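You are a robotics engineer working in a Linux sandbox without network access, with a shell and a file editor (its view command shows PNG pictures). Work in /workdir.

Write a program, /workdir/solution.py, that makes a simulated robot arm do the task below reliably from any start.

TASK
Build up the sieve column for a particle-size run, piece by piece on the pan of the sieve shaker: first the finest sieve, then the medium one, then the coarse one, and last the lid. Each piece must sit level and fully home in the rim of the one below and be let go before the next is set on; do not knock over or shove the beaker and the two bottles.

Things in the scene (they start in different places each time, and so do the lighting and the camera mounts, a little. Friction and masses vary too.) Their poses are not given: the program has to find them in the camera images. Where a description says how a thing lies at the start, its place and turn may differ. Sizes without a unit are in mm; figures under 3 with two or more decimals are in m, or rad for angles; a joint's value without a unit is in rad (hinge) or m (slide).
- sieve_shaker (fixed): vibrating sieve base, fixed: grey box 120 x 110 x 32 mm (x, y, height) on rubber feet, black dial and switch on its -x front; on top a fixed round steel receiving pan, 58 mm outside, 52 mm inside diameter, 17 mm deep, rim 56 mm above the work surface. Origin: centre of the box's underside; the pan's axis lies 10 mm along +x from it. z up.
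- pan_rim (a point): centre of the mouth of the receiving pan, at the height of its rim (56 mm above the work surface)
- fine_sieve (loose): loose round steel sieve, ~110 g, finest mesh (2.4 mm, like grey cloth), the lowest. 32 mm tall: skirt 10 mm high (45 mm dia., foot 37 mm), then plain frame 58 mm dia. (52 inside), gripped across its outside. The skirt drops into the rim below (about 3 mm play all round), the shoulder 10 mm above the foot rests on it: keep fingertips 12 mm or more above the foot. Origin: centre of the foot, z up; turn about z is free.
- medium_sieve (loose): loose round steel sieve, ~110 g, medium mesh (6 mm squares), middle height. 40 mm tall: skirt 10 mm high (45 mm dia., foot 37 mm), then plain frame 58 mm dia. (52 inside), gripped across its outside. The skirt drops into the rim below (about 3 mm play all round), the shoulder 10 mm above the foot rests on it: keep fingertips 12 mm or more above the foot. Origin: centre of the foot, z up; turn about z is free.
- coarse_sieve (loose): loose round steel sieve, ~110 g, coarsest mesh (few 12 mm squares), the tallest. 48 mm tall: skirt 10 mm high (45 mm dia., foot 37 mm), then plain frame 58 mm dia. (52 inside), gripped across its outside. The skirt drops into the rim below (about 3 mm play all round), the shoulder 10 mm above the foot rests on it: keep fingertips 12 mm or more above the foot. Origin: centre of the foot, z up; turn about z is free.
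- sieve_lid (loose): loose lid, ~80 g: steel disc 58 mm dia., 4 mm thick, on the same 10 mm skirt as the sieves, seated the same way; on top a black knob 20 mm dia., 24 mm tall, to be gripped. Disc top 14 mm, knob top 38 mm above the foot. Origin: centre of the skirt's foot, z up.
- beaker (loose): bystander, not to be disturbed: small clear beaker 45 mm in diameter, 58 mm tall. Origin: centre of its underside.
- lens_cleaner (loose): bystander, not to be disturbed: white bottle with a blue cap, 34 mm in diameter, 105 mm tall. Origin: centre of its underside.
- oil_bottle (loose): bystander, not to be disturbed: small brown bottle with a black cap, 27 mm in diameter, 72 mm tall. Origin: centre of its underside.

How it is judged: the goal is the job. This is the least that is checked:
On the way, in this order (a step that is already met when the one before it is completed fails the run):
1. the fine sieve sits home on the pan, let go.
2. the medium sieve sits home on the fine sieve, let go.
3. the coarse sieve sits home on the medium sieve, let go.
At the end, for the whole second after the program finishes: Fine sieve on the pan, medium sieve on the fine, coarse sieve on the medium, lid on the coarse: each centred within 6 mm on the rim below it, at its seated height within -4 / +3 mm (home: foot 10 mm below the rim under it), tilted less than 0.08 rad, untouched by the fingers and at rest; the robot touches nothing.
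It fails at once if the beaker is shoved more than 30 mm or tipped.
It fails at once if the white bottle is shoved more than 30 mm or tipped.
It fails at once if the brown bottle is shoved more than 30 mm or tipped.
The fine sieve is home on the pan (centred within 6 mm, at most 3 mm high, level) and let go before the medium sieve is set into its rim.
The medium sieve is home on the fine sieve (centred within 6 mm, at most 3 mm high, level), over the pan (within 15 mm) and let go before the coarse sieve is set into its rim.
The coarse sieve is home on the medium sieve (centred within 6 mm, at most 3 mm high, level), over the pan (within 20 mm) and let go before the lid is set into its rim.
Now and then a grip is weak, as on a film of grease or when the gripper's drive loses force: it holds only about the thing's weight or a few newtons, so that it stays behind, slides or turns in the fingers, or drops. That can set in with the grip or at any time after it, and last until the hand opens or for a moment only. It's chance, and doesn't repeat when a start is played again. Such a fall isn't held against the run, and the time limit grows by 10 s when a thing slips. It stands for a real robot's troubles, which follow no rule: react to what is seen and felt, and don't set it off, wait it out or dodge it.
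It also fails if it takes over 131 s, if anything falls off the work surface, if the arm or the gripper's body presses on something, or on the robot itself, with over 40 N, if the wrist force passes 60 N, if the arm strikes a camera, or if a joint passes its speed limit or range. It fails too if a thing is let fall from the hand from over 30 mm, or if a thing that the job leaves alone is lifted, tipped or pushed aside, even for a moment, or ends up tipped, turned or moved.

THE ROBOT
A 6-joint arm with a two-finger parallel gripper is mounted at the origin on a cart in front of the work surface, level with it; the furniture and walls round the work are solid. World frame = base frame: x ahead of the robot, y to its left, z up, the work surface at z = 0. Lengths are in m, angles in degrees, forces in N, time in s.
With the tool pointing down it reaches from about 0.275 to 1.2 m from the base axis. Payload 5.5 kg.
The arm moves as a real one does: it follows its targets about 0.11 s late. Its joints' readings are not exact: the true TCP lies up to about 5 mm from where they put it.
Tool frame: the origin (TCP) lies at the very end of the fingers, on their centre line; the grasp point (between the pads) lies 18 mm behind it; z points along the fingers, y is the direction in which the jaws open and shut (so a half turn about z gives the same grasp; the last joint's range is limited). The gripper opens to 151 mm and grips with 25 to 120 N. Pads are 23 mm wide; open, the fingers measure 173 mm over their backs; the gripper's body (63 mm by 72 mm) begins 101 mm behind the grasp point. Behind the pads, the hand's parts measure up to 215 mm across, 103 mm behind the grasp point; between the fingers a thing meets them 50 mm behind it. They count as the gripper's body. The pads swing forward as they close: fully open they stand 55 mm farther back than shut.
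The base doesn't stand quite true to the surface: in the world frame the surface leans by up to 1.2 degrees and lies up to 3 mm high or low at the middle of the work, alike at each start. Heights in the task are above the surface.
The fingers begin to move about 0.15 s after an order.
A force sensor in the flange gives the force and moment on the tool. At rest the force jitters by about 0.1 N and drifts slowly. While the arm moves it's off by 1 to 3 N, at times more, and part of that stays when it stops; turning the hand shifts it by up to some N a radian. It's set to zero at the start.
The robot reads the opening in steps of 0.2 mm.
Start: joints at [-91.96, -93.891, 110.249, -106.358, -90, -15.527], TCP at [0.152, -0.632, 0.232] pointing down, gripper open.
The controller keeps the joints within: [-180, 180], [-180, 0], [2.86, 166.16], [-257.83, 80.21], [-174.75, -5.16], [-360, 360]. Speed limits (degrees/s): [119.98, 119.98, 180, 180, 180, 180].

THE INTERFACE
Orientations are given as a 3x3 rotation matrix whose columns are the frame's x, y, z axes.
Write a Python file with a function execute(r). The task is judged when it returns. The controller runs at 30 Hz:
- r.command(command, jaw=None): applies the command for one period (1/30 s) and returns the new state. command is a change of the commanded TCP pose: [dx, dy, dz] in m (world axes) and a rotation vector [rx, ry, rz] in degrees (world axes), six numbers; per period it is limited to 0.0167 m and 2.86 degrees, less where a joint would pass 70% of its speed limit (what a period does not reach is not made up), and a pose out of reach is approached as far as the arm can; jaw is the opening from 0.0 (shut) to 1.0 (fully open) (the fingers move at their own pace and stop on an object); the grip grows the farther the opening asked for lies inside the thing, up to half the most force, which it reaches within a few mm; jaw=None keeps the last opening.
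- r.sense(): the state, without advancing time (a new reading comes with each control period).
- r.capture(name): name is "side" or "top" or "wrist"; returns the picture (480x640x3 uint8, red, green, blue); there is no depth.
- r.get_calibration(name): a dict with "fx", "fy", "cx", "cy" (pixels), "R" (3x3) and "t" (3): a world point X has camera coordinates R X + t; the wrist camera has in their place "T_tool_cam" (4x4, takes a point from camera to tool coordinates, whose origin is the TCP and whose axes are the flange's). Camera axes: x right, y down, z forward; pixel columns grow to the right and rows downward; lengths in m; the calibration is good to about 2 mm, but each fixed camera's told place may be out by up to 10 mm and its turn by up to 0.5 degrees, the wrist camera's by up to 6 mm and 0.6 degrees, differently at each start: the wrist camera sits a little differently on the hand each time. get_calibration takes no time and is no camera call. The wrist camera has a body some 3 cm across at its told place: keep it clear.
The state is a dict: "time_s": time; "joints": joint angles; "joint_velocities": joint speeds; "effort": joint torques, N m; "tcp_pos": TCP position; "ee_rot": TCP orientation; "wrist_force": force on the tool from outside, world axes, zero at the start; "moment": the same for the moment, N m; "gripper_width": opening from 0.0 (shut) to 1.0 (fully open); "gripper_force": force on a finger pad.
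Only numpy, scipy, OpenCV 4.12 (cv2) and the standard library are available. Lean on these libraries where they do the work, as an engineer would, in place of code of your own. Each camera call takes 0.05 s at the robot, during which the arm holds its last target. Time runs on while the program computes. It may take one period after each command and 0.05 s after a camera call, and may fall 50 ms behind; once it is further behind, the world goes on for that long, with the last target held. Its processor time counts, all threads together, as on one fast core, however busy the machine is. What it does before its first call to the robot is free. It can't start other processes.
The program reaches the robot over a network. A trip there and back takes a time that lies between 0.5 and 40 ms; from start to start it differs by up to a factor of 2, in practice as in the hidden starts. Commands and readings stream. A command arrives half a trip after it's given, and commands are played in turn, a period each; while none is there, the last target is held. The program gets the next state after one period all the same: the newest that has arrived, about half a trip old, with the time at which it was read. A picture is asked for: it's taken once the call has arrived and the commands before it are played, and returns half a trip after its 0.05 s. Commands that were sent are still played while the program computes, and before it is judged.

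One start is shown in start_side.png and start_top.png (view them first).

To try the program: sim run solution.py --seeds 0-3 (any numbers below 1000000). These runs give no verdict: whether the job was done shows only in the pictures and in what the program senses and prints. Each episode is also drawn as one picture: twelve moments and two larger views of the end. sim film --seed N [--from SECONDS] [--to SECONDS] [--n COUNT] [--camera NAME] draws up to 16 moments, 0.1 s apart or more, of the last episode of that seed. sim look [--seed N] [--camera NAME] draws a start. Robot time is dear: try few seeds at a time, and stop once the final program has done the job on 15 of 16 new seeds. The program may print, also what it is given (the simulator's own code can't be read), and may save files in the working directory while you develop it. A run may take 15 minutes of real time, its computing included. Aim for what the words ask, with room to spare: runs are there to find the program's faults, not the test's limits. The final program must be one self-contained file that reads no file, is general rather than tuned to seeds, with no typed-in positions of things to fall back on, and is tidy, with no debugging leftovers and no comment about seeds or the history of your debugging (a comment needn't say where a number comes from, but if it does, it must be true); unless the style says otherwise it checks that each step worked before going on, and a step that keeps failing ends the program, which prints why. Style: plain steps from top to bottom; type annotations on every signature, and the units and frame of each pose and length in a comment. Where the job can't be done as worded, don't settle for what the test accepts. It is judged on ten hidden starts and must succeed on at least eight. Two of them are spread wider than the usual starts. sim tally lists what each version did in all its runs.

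View /workdir/start_side.png

View /workdir/start_top.png

```bash
cd /workdir; ls -la; sim --help; sim run --help; sim look --help; sim film --help; nproc; python3 -V
```

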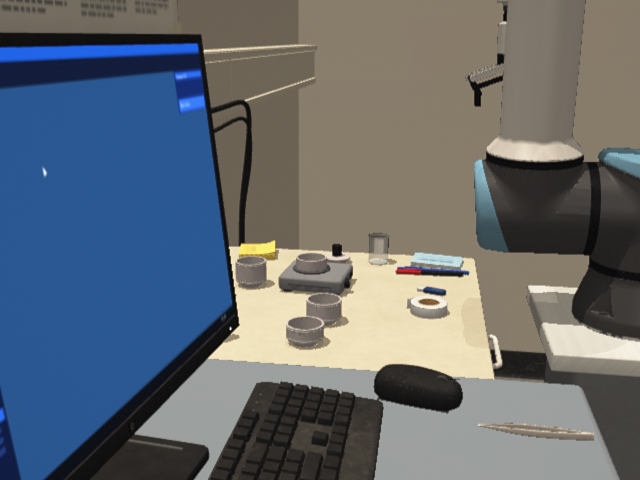

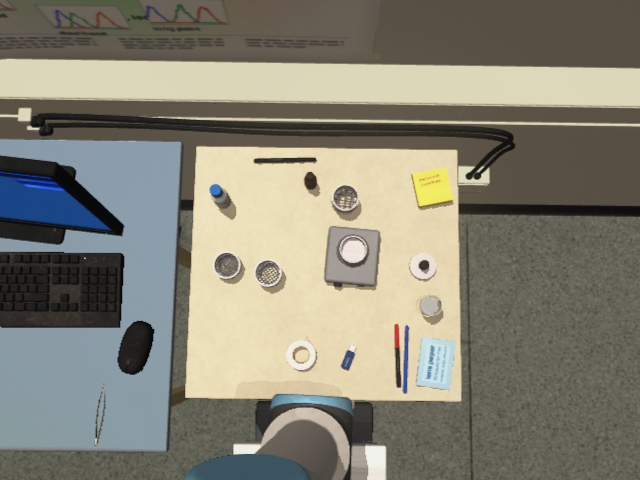

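```text
total 684
drwxr-xr-x  3 agent agent   4096 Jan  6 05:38 .
drwxr-xr-x 23 root  root    4096 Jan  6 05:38 ..
drwxr-xr-x  2 agent agent   4096 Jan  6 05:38 pics
-rw-r--r--  1 agent agent 335609 Jan  1  1970 start_side.png
-rw-r--r--  1 agent agent 351405 Jan  1  1970 start_top.png
usage: sim [-h] {run,look,film,tally} ...

positional arguments:
  {run,look,film,tally}

options:
  -h, --help            show this help message and exit
usage: sim run [-h] [--seeds SEEDS] [--film] program

positional arguments:
  program

options:
  -h, --help     show this help message and exit
  --seeds SEEDS
  --film
usage: sim look [-h] [--seed SEED] [--camera CAMERA]

options:
  -h, --help       show this help message and exit
  --seed SEED
  --camera CAMERA
usage: sim film [-h] [--seed SEED] [--from START] [--to STOP] [--n N]
                [--camera CAMERA]

options:
  -h, --help       show this help message and exit
  --seed SEED
  --from START
  --to STOP
  --n N
  --camera CAMERA
4
Python 3.13.15
```

```bash
cd /workdir; for s in 0 1 2 3 4 5 6 7; do sim look --seed $s --camera top; done; sim look --seed 0 --camera wrist; sim look --seed 1 --camera side; ls pics; sim tally
```

```text
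picture: /workdir/pics/look_1.png
picture: /workdir/pics/look_2.png
picture: /workdir/pics/look_3.png
picture: /workdir/pics/look_4.png
picture: /workdir/pics/look_5.png
picture: /workdir/pics/look_6.png
picture: /workdir/pics/look_7.png
picture: /workdir/pics/look_8.png
picture: /workdir/pics/look_9.png
picture: /workdir/pics/look_10.png
look_1.png
look_10.png
look_2.png
look_3.png
look_4.png
look_5.png
look_6.png
look_7.png
look_8.png
look_9.png
no runs yet
```

```bash
cd /workdir; python3 -c "
import cv2,numpy as np
ims=[cv2.imread(f'pics/look_{i}.png') for i in range(1,9)]
print(ims[0].shape)
c=[cv2.resize(i[110:430,160:500],None,fx=1.45,fy=1.45,interpolation=cv2.INTER_CUBIC) for i in ims]
cv2.imwrite('m.png',np.vstack([np.hstack(c[:4]),np.hstack(c[4:])]))
cv2.imwrite('m2.png',np.hstack([cv2.imread(f'pics/look_{i}.png') for i in (9,10)]))
"
```

View /workdir/m.png

View /workdir/m2.png

```text
(480, 640, 3)
```

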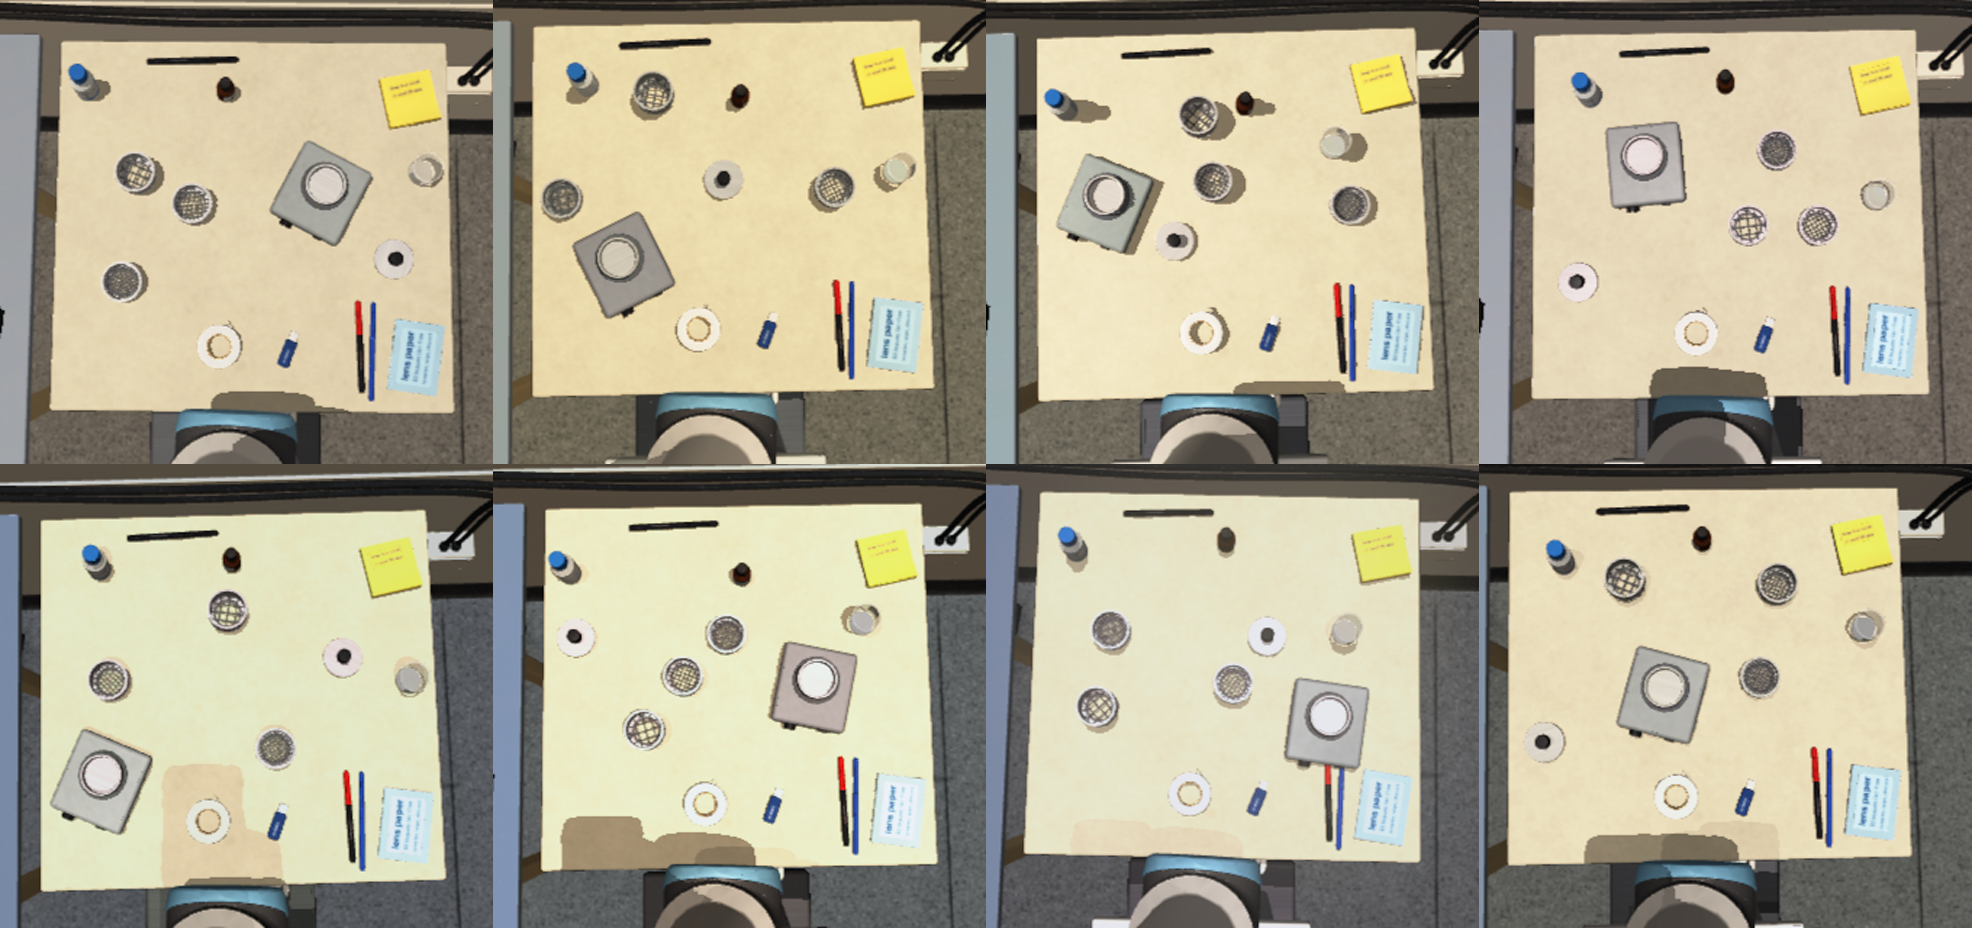

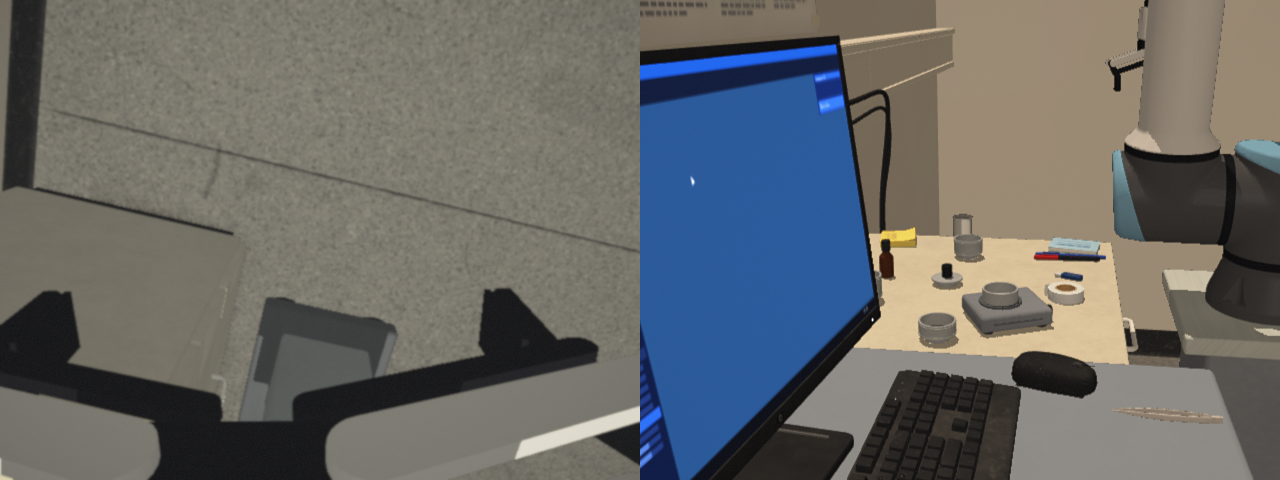

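```bash
cd /workdir; mkdir -p d; cat > p0.py <<'E'
import numpy as np, cv2, pickle
def execute(r):
    np.set_printoptions(precision=4,suppress=True)
    print(r.sense())
    cal={n:r.get_calibration(n) for n in ('top','side','wrist')}
    print(cal)
    ims={n:r.capture(n) for n in cal}
    pickle.dump((cal,ims),open('d/p0.pkl','wb'))
    for j in (0.6,0.4,0.2,0.0):
        for i in range(25):
            s=r.command([0]*6,j)
            print(round(s['time_s'],3),round(s['gripper_width'],3),s['tcp_pos'],end=' | ') if i%4==0 else 0
        print()
        cv2.imwrite(f'd/j{j}.png',np.hstack([r.capture('wrist'),r.capture('side')])[...,::-1])
E
sim run p0.py --seeds 0
```

```text
seed 0: ran (5.64 s)
  peaks (forces smoothed over 0.04 s; joint_speed as a share of its limit): {'wrist_N': 0.24, 'joint_speed': 0.0}
  printed:
    {'time_s': 0.0, 'joints': array([ -91.9599,  -93.8907,  110.2489, -106.3581,  -90.0001,  -15.5277]), 'joint_velocities': array([ 0.0929, -0.0496, -0.1824, -0.1078, -0.1182, -0.0177]), 'effort': array([ -0.0031, -39.538 , -47.3221,  -4.5587,   0.035 ,   0.0062]), 'tcp_pos': array([ 0.1525, -0.6319,  0.232 ]), 'ee_rot': array([[ 0.2346, -0.9721, -0.    ],
           [-0.9721, -0.2346,  0.    ],
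           [-0.    ,  0.    , -1.    ]]), 'wrist_force': array([0., 0., 0.]), 'moment': array([-0.0001, -0.0009,  0.0005]), 'gripper_force': 0.0, 'gripper_width': 0.9994827586206897}
    {'top': {'fx': 639.7130127242077, 'fy': 639.7130127242077, 'cx': 327.8988091713763, 'cy': 238.29632059476822, 'R': array([[-0.0002, -1.    , -0.0087],
           [-0.9934,  0.0012, -0.1147],
           [ 0.1147,  0.0086, -0.9934]]), 't': array([-0.0134,  0.5692,  1.3136])}, 'side': {'fx': 728.2414394805161, 'fy': 728.2414394805161, 'cx': 313.5605501218166, 'cy': 251.22323208909623, 'R': array([[-0.9849, -0.1733, -0.0053],
           [-0.0479,  0.3013, -0.9523],
           [ 0.1666, -0.9377, -0.305 ]]), 't': array([0.5309, 0.0927, 1.2218])}, 'wrist': {'fx': 494.5823827270108, 'fy': 494.5823827270108, 'cx': 319.3991554527859, 'cy': 235.5402442852842, 'T_tool_cam': array([[ 0.0011, -0.9514, -0.308 ,  0.0834],
           [ 1.    ,  0.0014, -0.0007,  0.0161],
           [ 0.0011, -0.308 ,  0.9514, -0.2236],
           [ 0.    ,  0.    ,  0.    ,  1.    ]])}}
    0.283 0.999 [ 0.1525 -0.6319  0.232 ] | 0.417 0.999 [ 0.1525 -0.6319  0.232 ] | 0.55 0.928 [ 0.1525 -0.6319  0.232 ] | 0.683 0.797 [ 0.1525 -0.6319  0.232 ] | 0.817 0.629 [ 0.1525 -0.6319  0.232 ] | 0.95 0.599 [ 0.1525 -0.6319  0.232 ] | 1.083 0.599 [ 0.1525 -0.6319  0.232 ] | 
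    1.3 0.599 [ 0.1525 -0.6319  0.232 ] | 1.433 0.599 [ 0.1525 -0.6319  0.232 ] | 1.567 0.497 [ 0.1525 -0.6319  0.232 ] | 1.7 0.4 [ 0.1525 -0.6319  0.232 ] | 1.833 0.4 [ 0.1525 -0.6319  0.232 ] | 1.967 0.4 [ 0.1525 -0.6319  0.232 ] | 2.1 0.4 [ 0.1525 -0.6319  0.232 ] | 
    2.325 0.4 [ 0.1525 -0.6319  0.232 ] | 2.458 0.4 [ 0.1525 -0.6319  0.232 ] | 2.592 0.296 [ 0.1525 -0.6319  0.232 ] | 2.725 0.201 [ 0.1525 -0.6319  0.232 ] | 2.858 0.199 [ 0.1525 -0.6319  0.232 ] | 2.992 0.199 [ 0.1525 -0.6319  0.232 ] | 3.125 0.199 [ 0.1525 -0.6319  0.232 ] | 
    3.342 0.199 [ 0.1525 -0.6319  0.232 ] | 3.475 0.199 [ 0.1525 -0.6319  0.232 ] | 3.608 0.097 [ 0.1525 -0.6319  0.232 ] | 3.742 0.0 [ 0.1525 -0.6319  0.232 ] | 3.875 0.0 [ 0.1525 -0.6319  0.232 ] | 4.008 0.0 [ 0.1525 -0.6319  0.232 ] | 4.142 0.0 [ 0.1525 -0.6319  0.232 ] | 
seed 0 drawn, picture: /workdir/pics/film_1_0.png
1 run
```

```bash
cd /workdir; python3 -c "
import cv2,numpy as np
cv2.imwrite('m.png',np.vstack([cv2.imread(f'd/j{j}.png') for j in (0.6,0.4,0.0)]))"
```

View /workdir/m.png

View /workdir/pics/film_1_0.png

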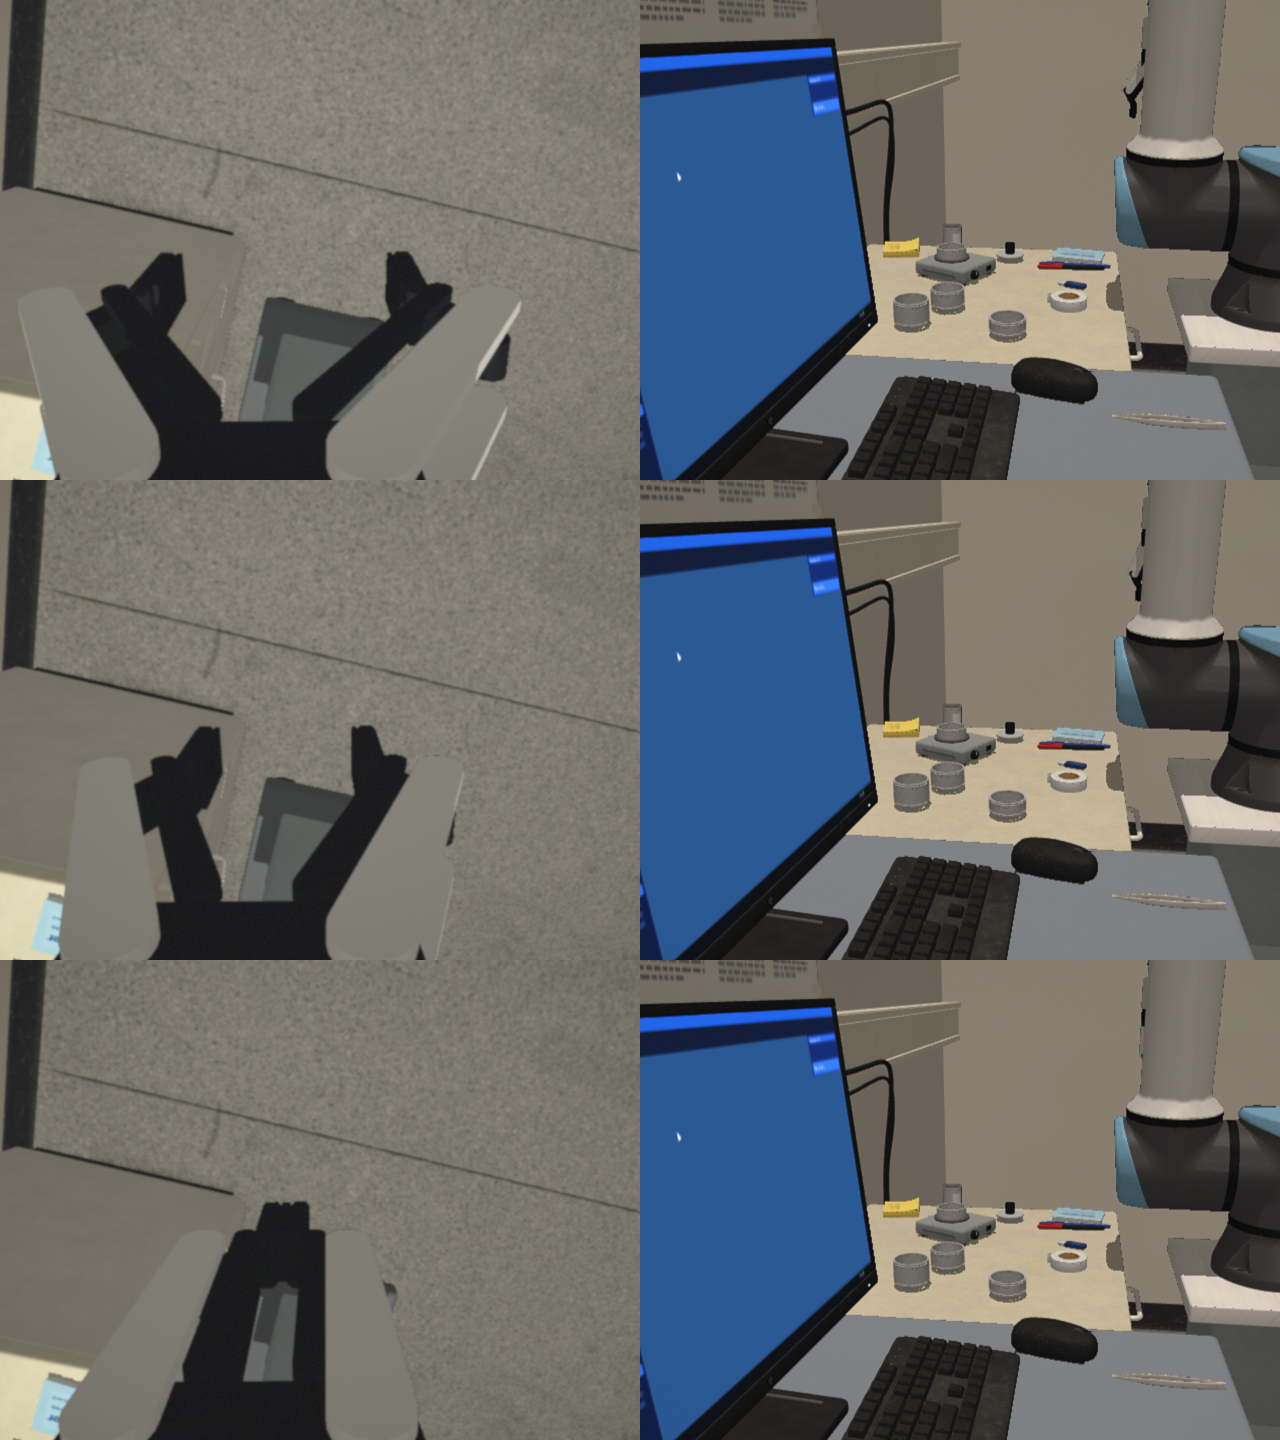

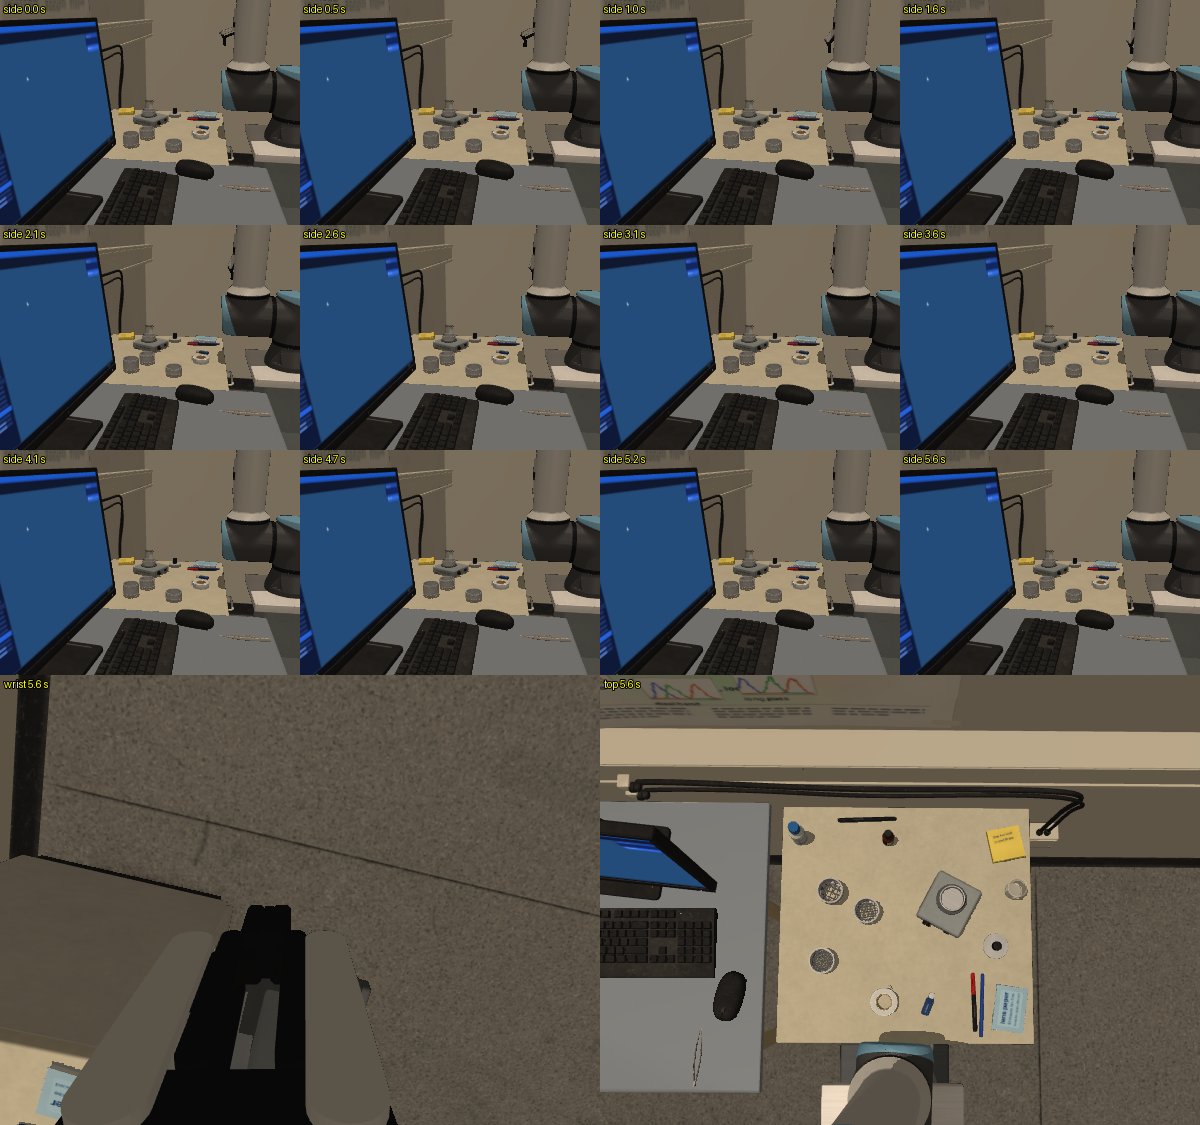

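```bash
cd /workdir; mkdir -p tops; for s in $(seq 0 39); do f=$(sim look --seed $s --camera top | sed 's/picture: //'); cp $f tops/$s.png; done
python3 -c "
import cv2,numpy as np,pickle
np.set_printoptions(precision=3,suppress=True)
cal,ims=pickle.load(open('d/p0.pkl','rb'))
a=cv2.imread('tops/0.png')[...,::-1].astype(int); print(np.abs(a-ims['top']).mean(),a.mean(),ims['top'].mean())
def ray(n,u,v):
    c=cal[n];R=c['R'];return -R.T@c['t'],R.T@np.array([(u-c['cx'])/c['fx'],(v-c['cy'])/c['fy'],1])
def bp(u,v,z):
    o,d=ray('top',u,v);return o+d*(z-o[2])/d[2]
print(ray('top',0,0)[0],ray('side',0,0)[0])
for nm,u,v,z in [('coarse',135,173,.048),('med',194,204,.04),('fine',123,282,.032),('pan',326,185,.056),('lid',395,259,.02),('c',62,42,0),('c',446,44,0),('c',52,410,0),('c',453,412,0)]:
    print(nm,bp(160+u/1.45,110+v/1.45,z))
for z in (0,.1,.2,.3,.4,.5): print(z,bp(300,62,z),bp(300,100,z))
for x in (.8,.85,.9,.95):
  o,d=ray('side',316,48);print(o+d*(x-o[0])/d[0]);o,d=ray('side',205,52);print(o+d*(x-o[0])/d[0])
ims=[cv2.imread(f'tops/{i}.png') for i in range(8,40)]
c=[i[120:420,170:490] for i in ims]
cv2.imwrite('m.png',np.vstack([np.hstack(c[i:i+6]) for i in range(0,30,6)]))
"
```

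View /workdir/m.png

```text
0.5387098524305556 132.8623285590278 132.86129665798612
[ 0.415 -0.025  1.37 ] [0.324 1.21  0.464]
coarse [0.587 0.142 0.048]
med [0.542 0.057 0.04 ]
fine [0.431 0.159 0.032]
pan [ 0.568 -0.132  0.056]
lid [ 0.464 -0.233  0.02 ]
c [0.793 0.262 0.   ]
c [ 0.789 -0.32   0.   ]
c [0.247 0.264 0.   ]
c [ 0.244 -0.316  0.   ]
0 [0.968 0.049 0.   ] [0.881 0.048 0.   ]
0.1 [0.928 0.043 0.1  ] [0.847 0.043 0.1  ]
0.2 [0.888 0.038 0.2  ] [0.813 0.037 0.2  ]
0.3 [0.847 0.032 0.3  ] [0.779 0.032 0.3  ]
0.4 [0.807 0.027 0.4  ] [0.745 0.027 0.4  ]
0.5 [0.766 0.022 0.5  ] [0.711 0.021 0.5  ]
[ 0.8   -1.546  0.358]
[ 0.8   -0.241  0.4  ]
[ 0.85  -1.835  0.347]
[ 0.85  -0.393  0.393]
[ 0.9   -2.125  0.336]
[ 0.9   -0.545  0.387]
[ 0.95  -2.414  0.325]
[ 0.95  -0.697  0.38 ]
```

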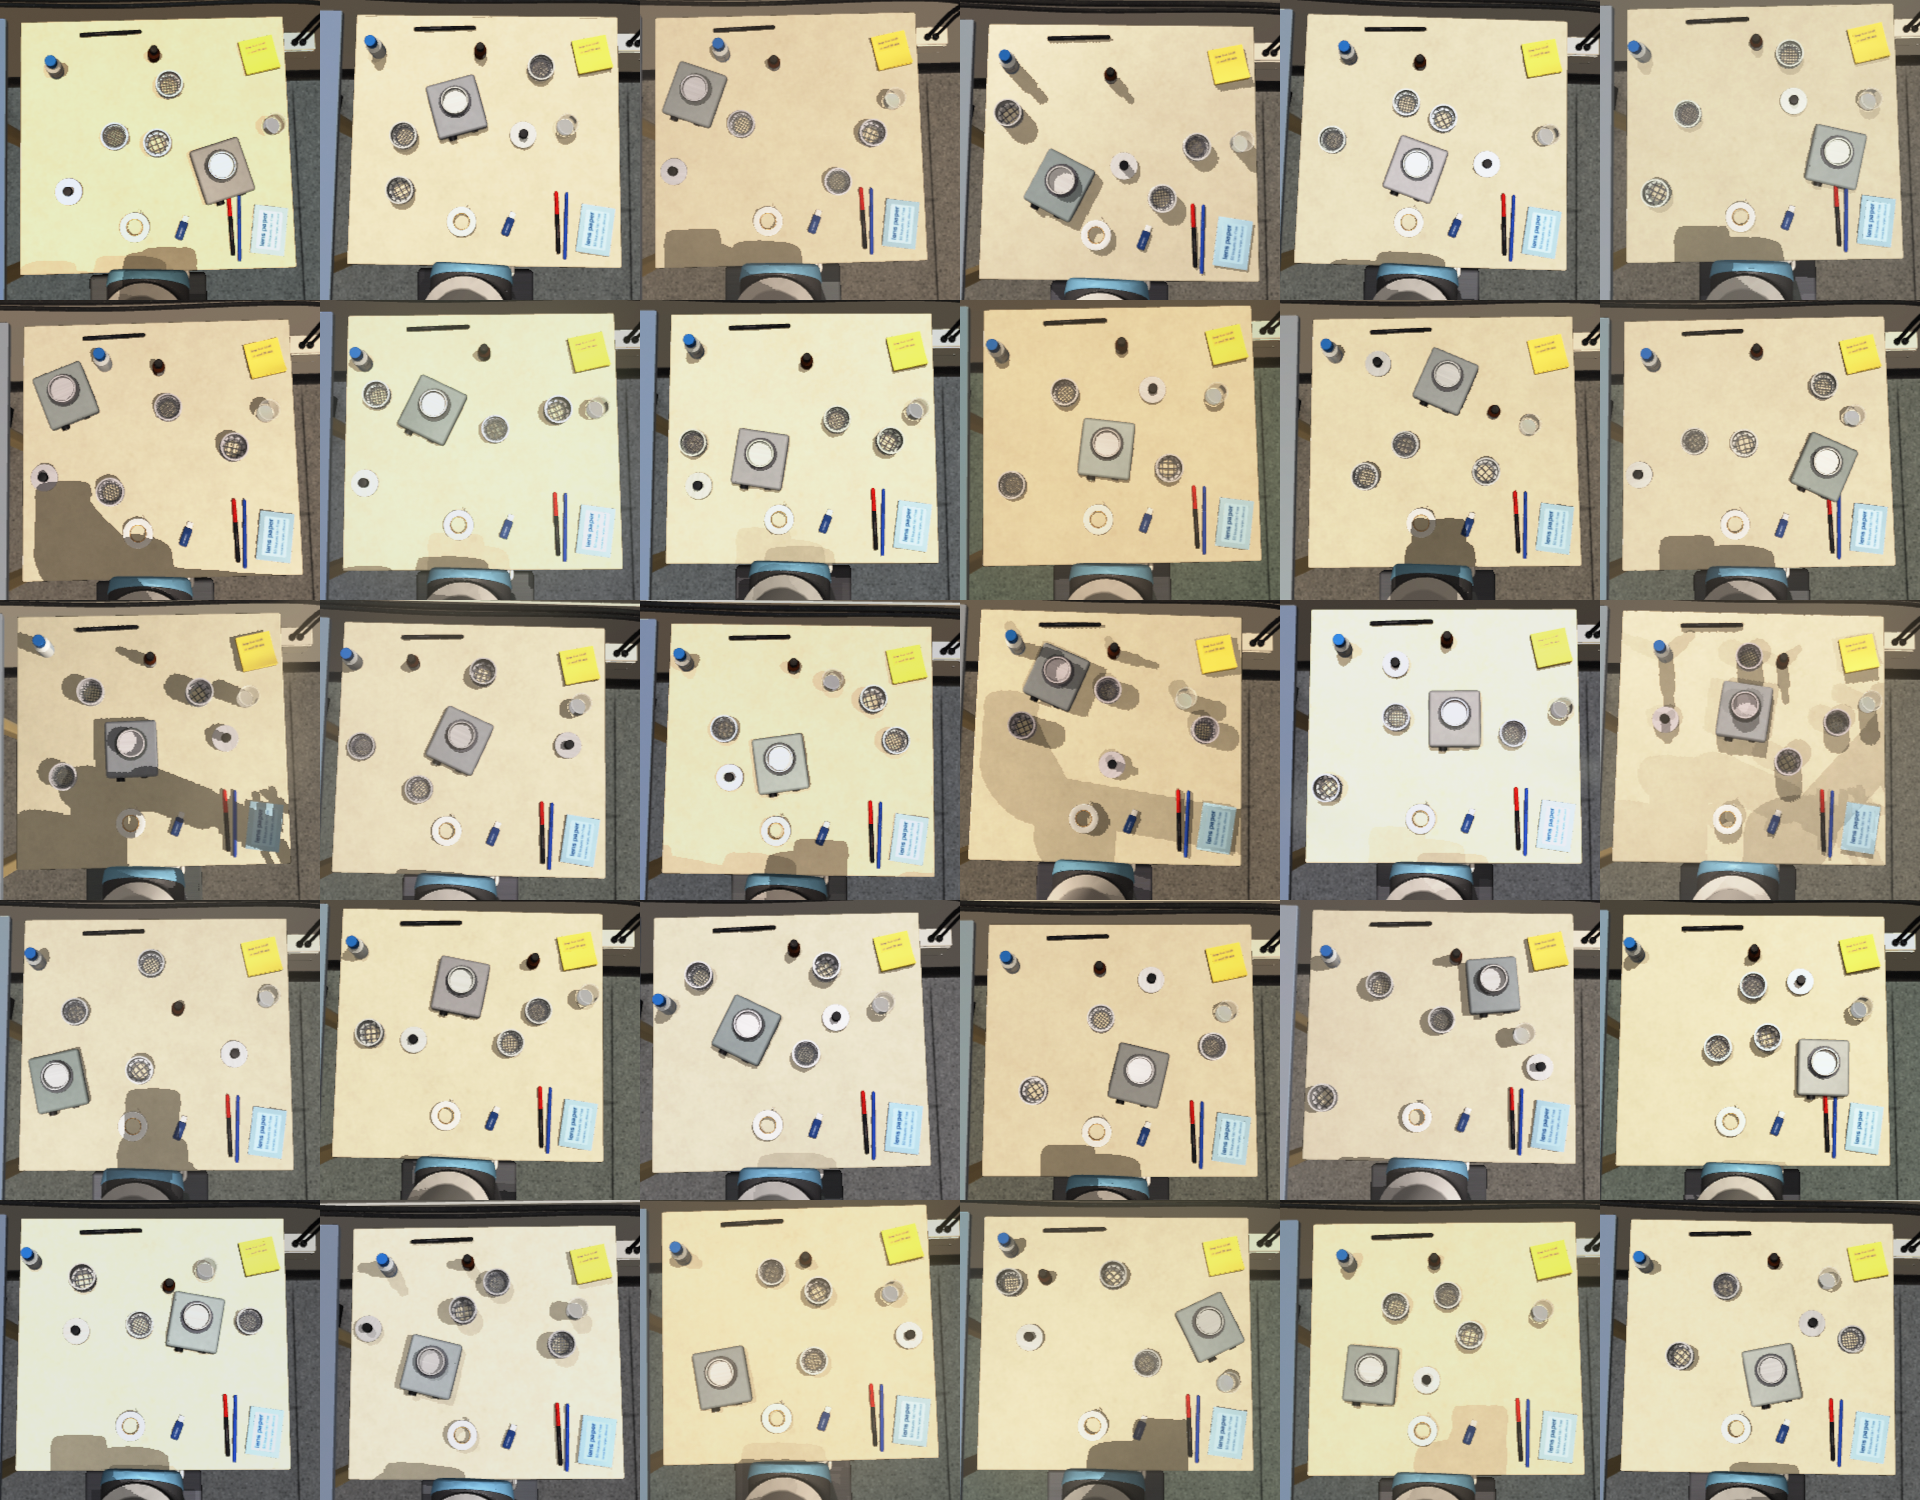

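```bash
cd /workdir; python3 -c "
import cv2,numpy as np,pickle
cal,ims=pickle.load(open('d/p0.pkl','rb'))
a=cv2.resize(ims['side'][0:280,170:370],None,fx=4,fy=4,interpolation=cv2.INTER_CUBIC)
b=cv2.resize(ims['top'][0:280,340:560],None,fx=4,fy=4,interpolation=cv2.INTER_CUBIC)
cv2.imwrite('m.png',np.hstack([a,b])[...,::-1])"
```

View /workdir/m.png

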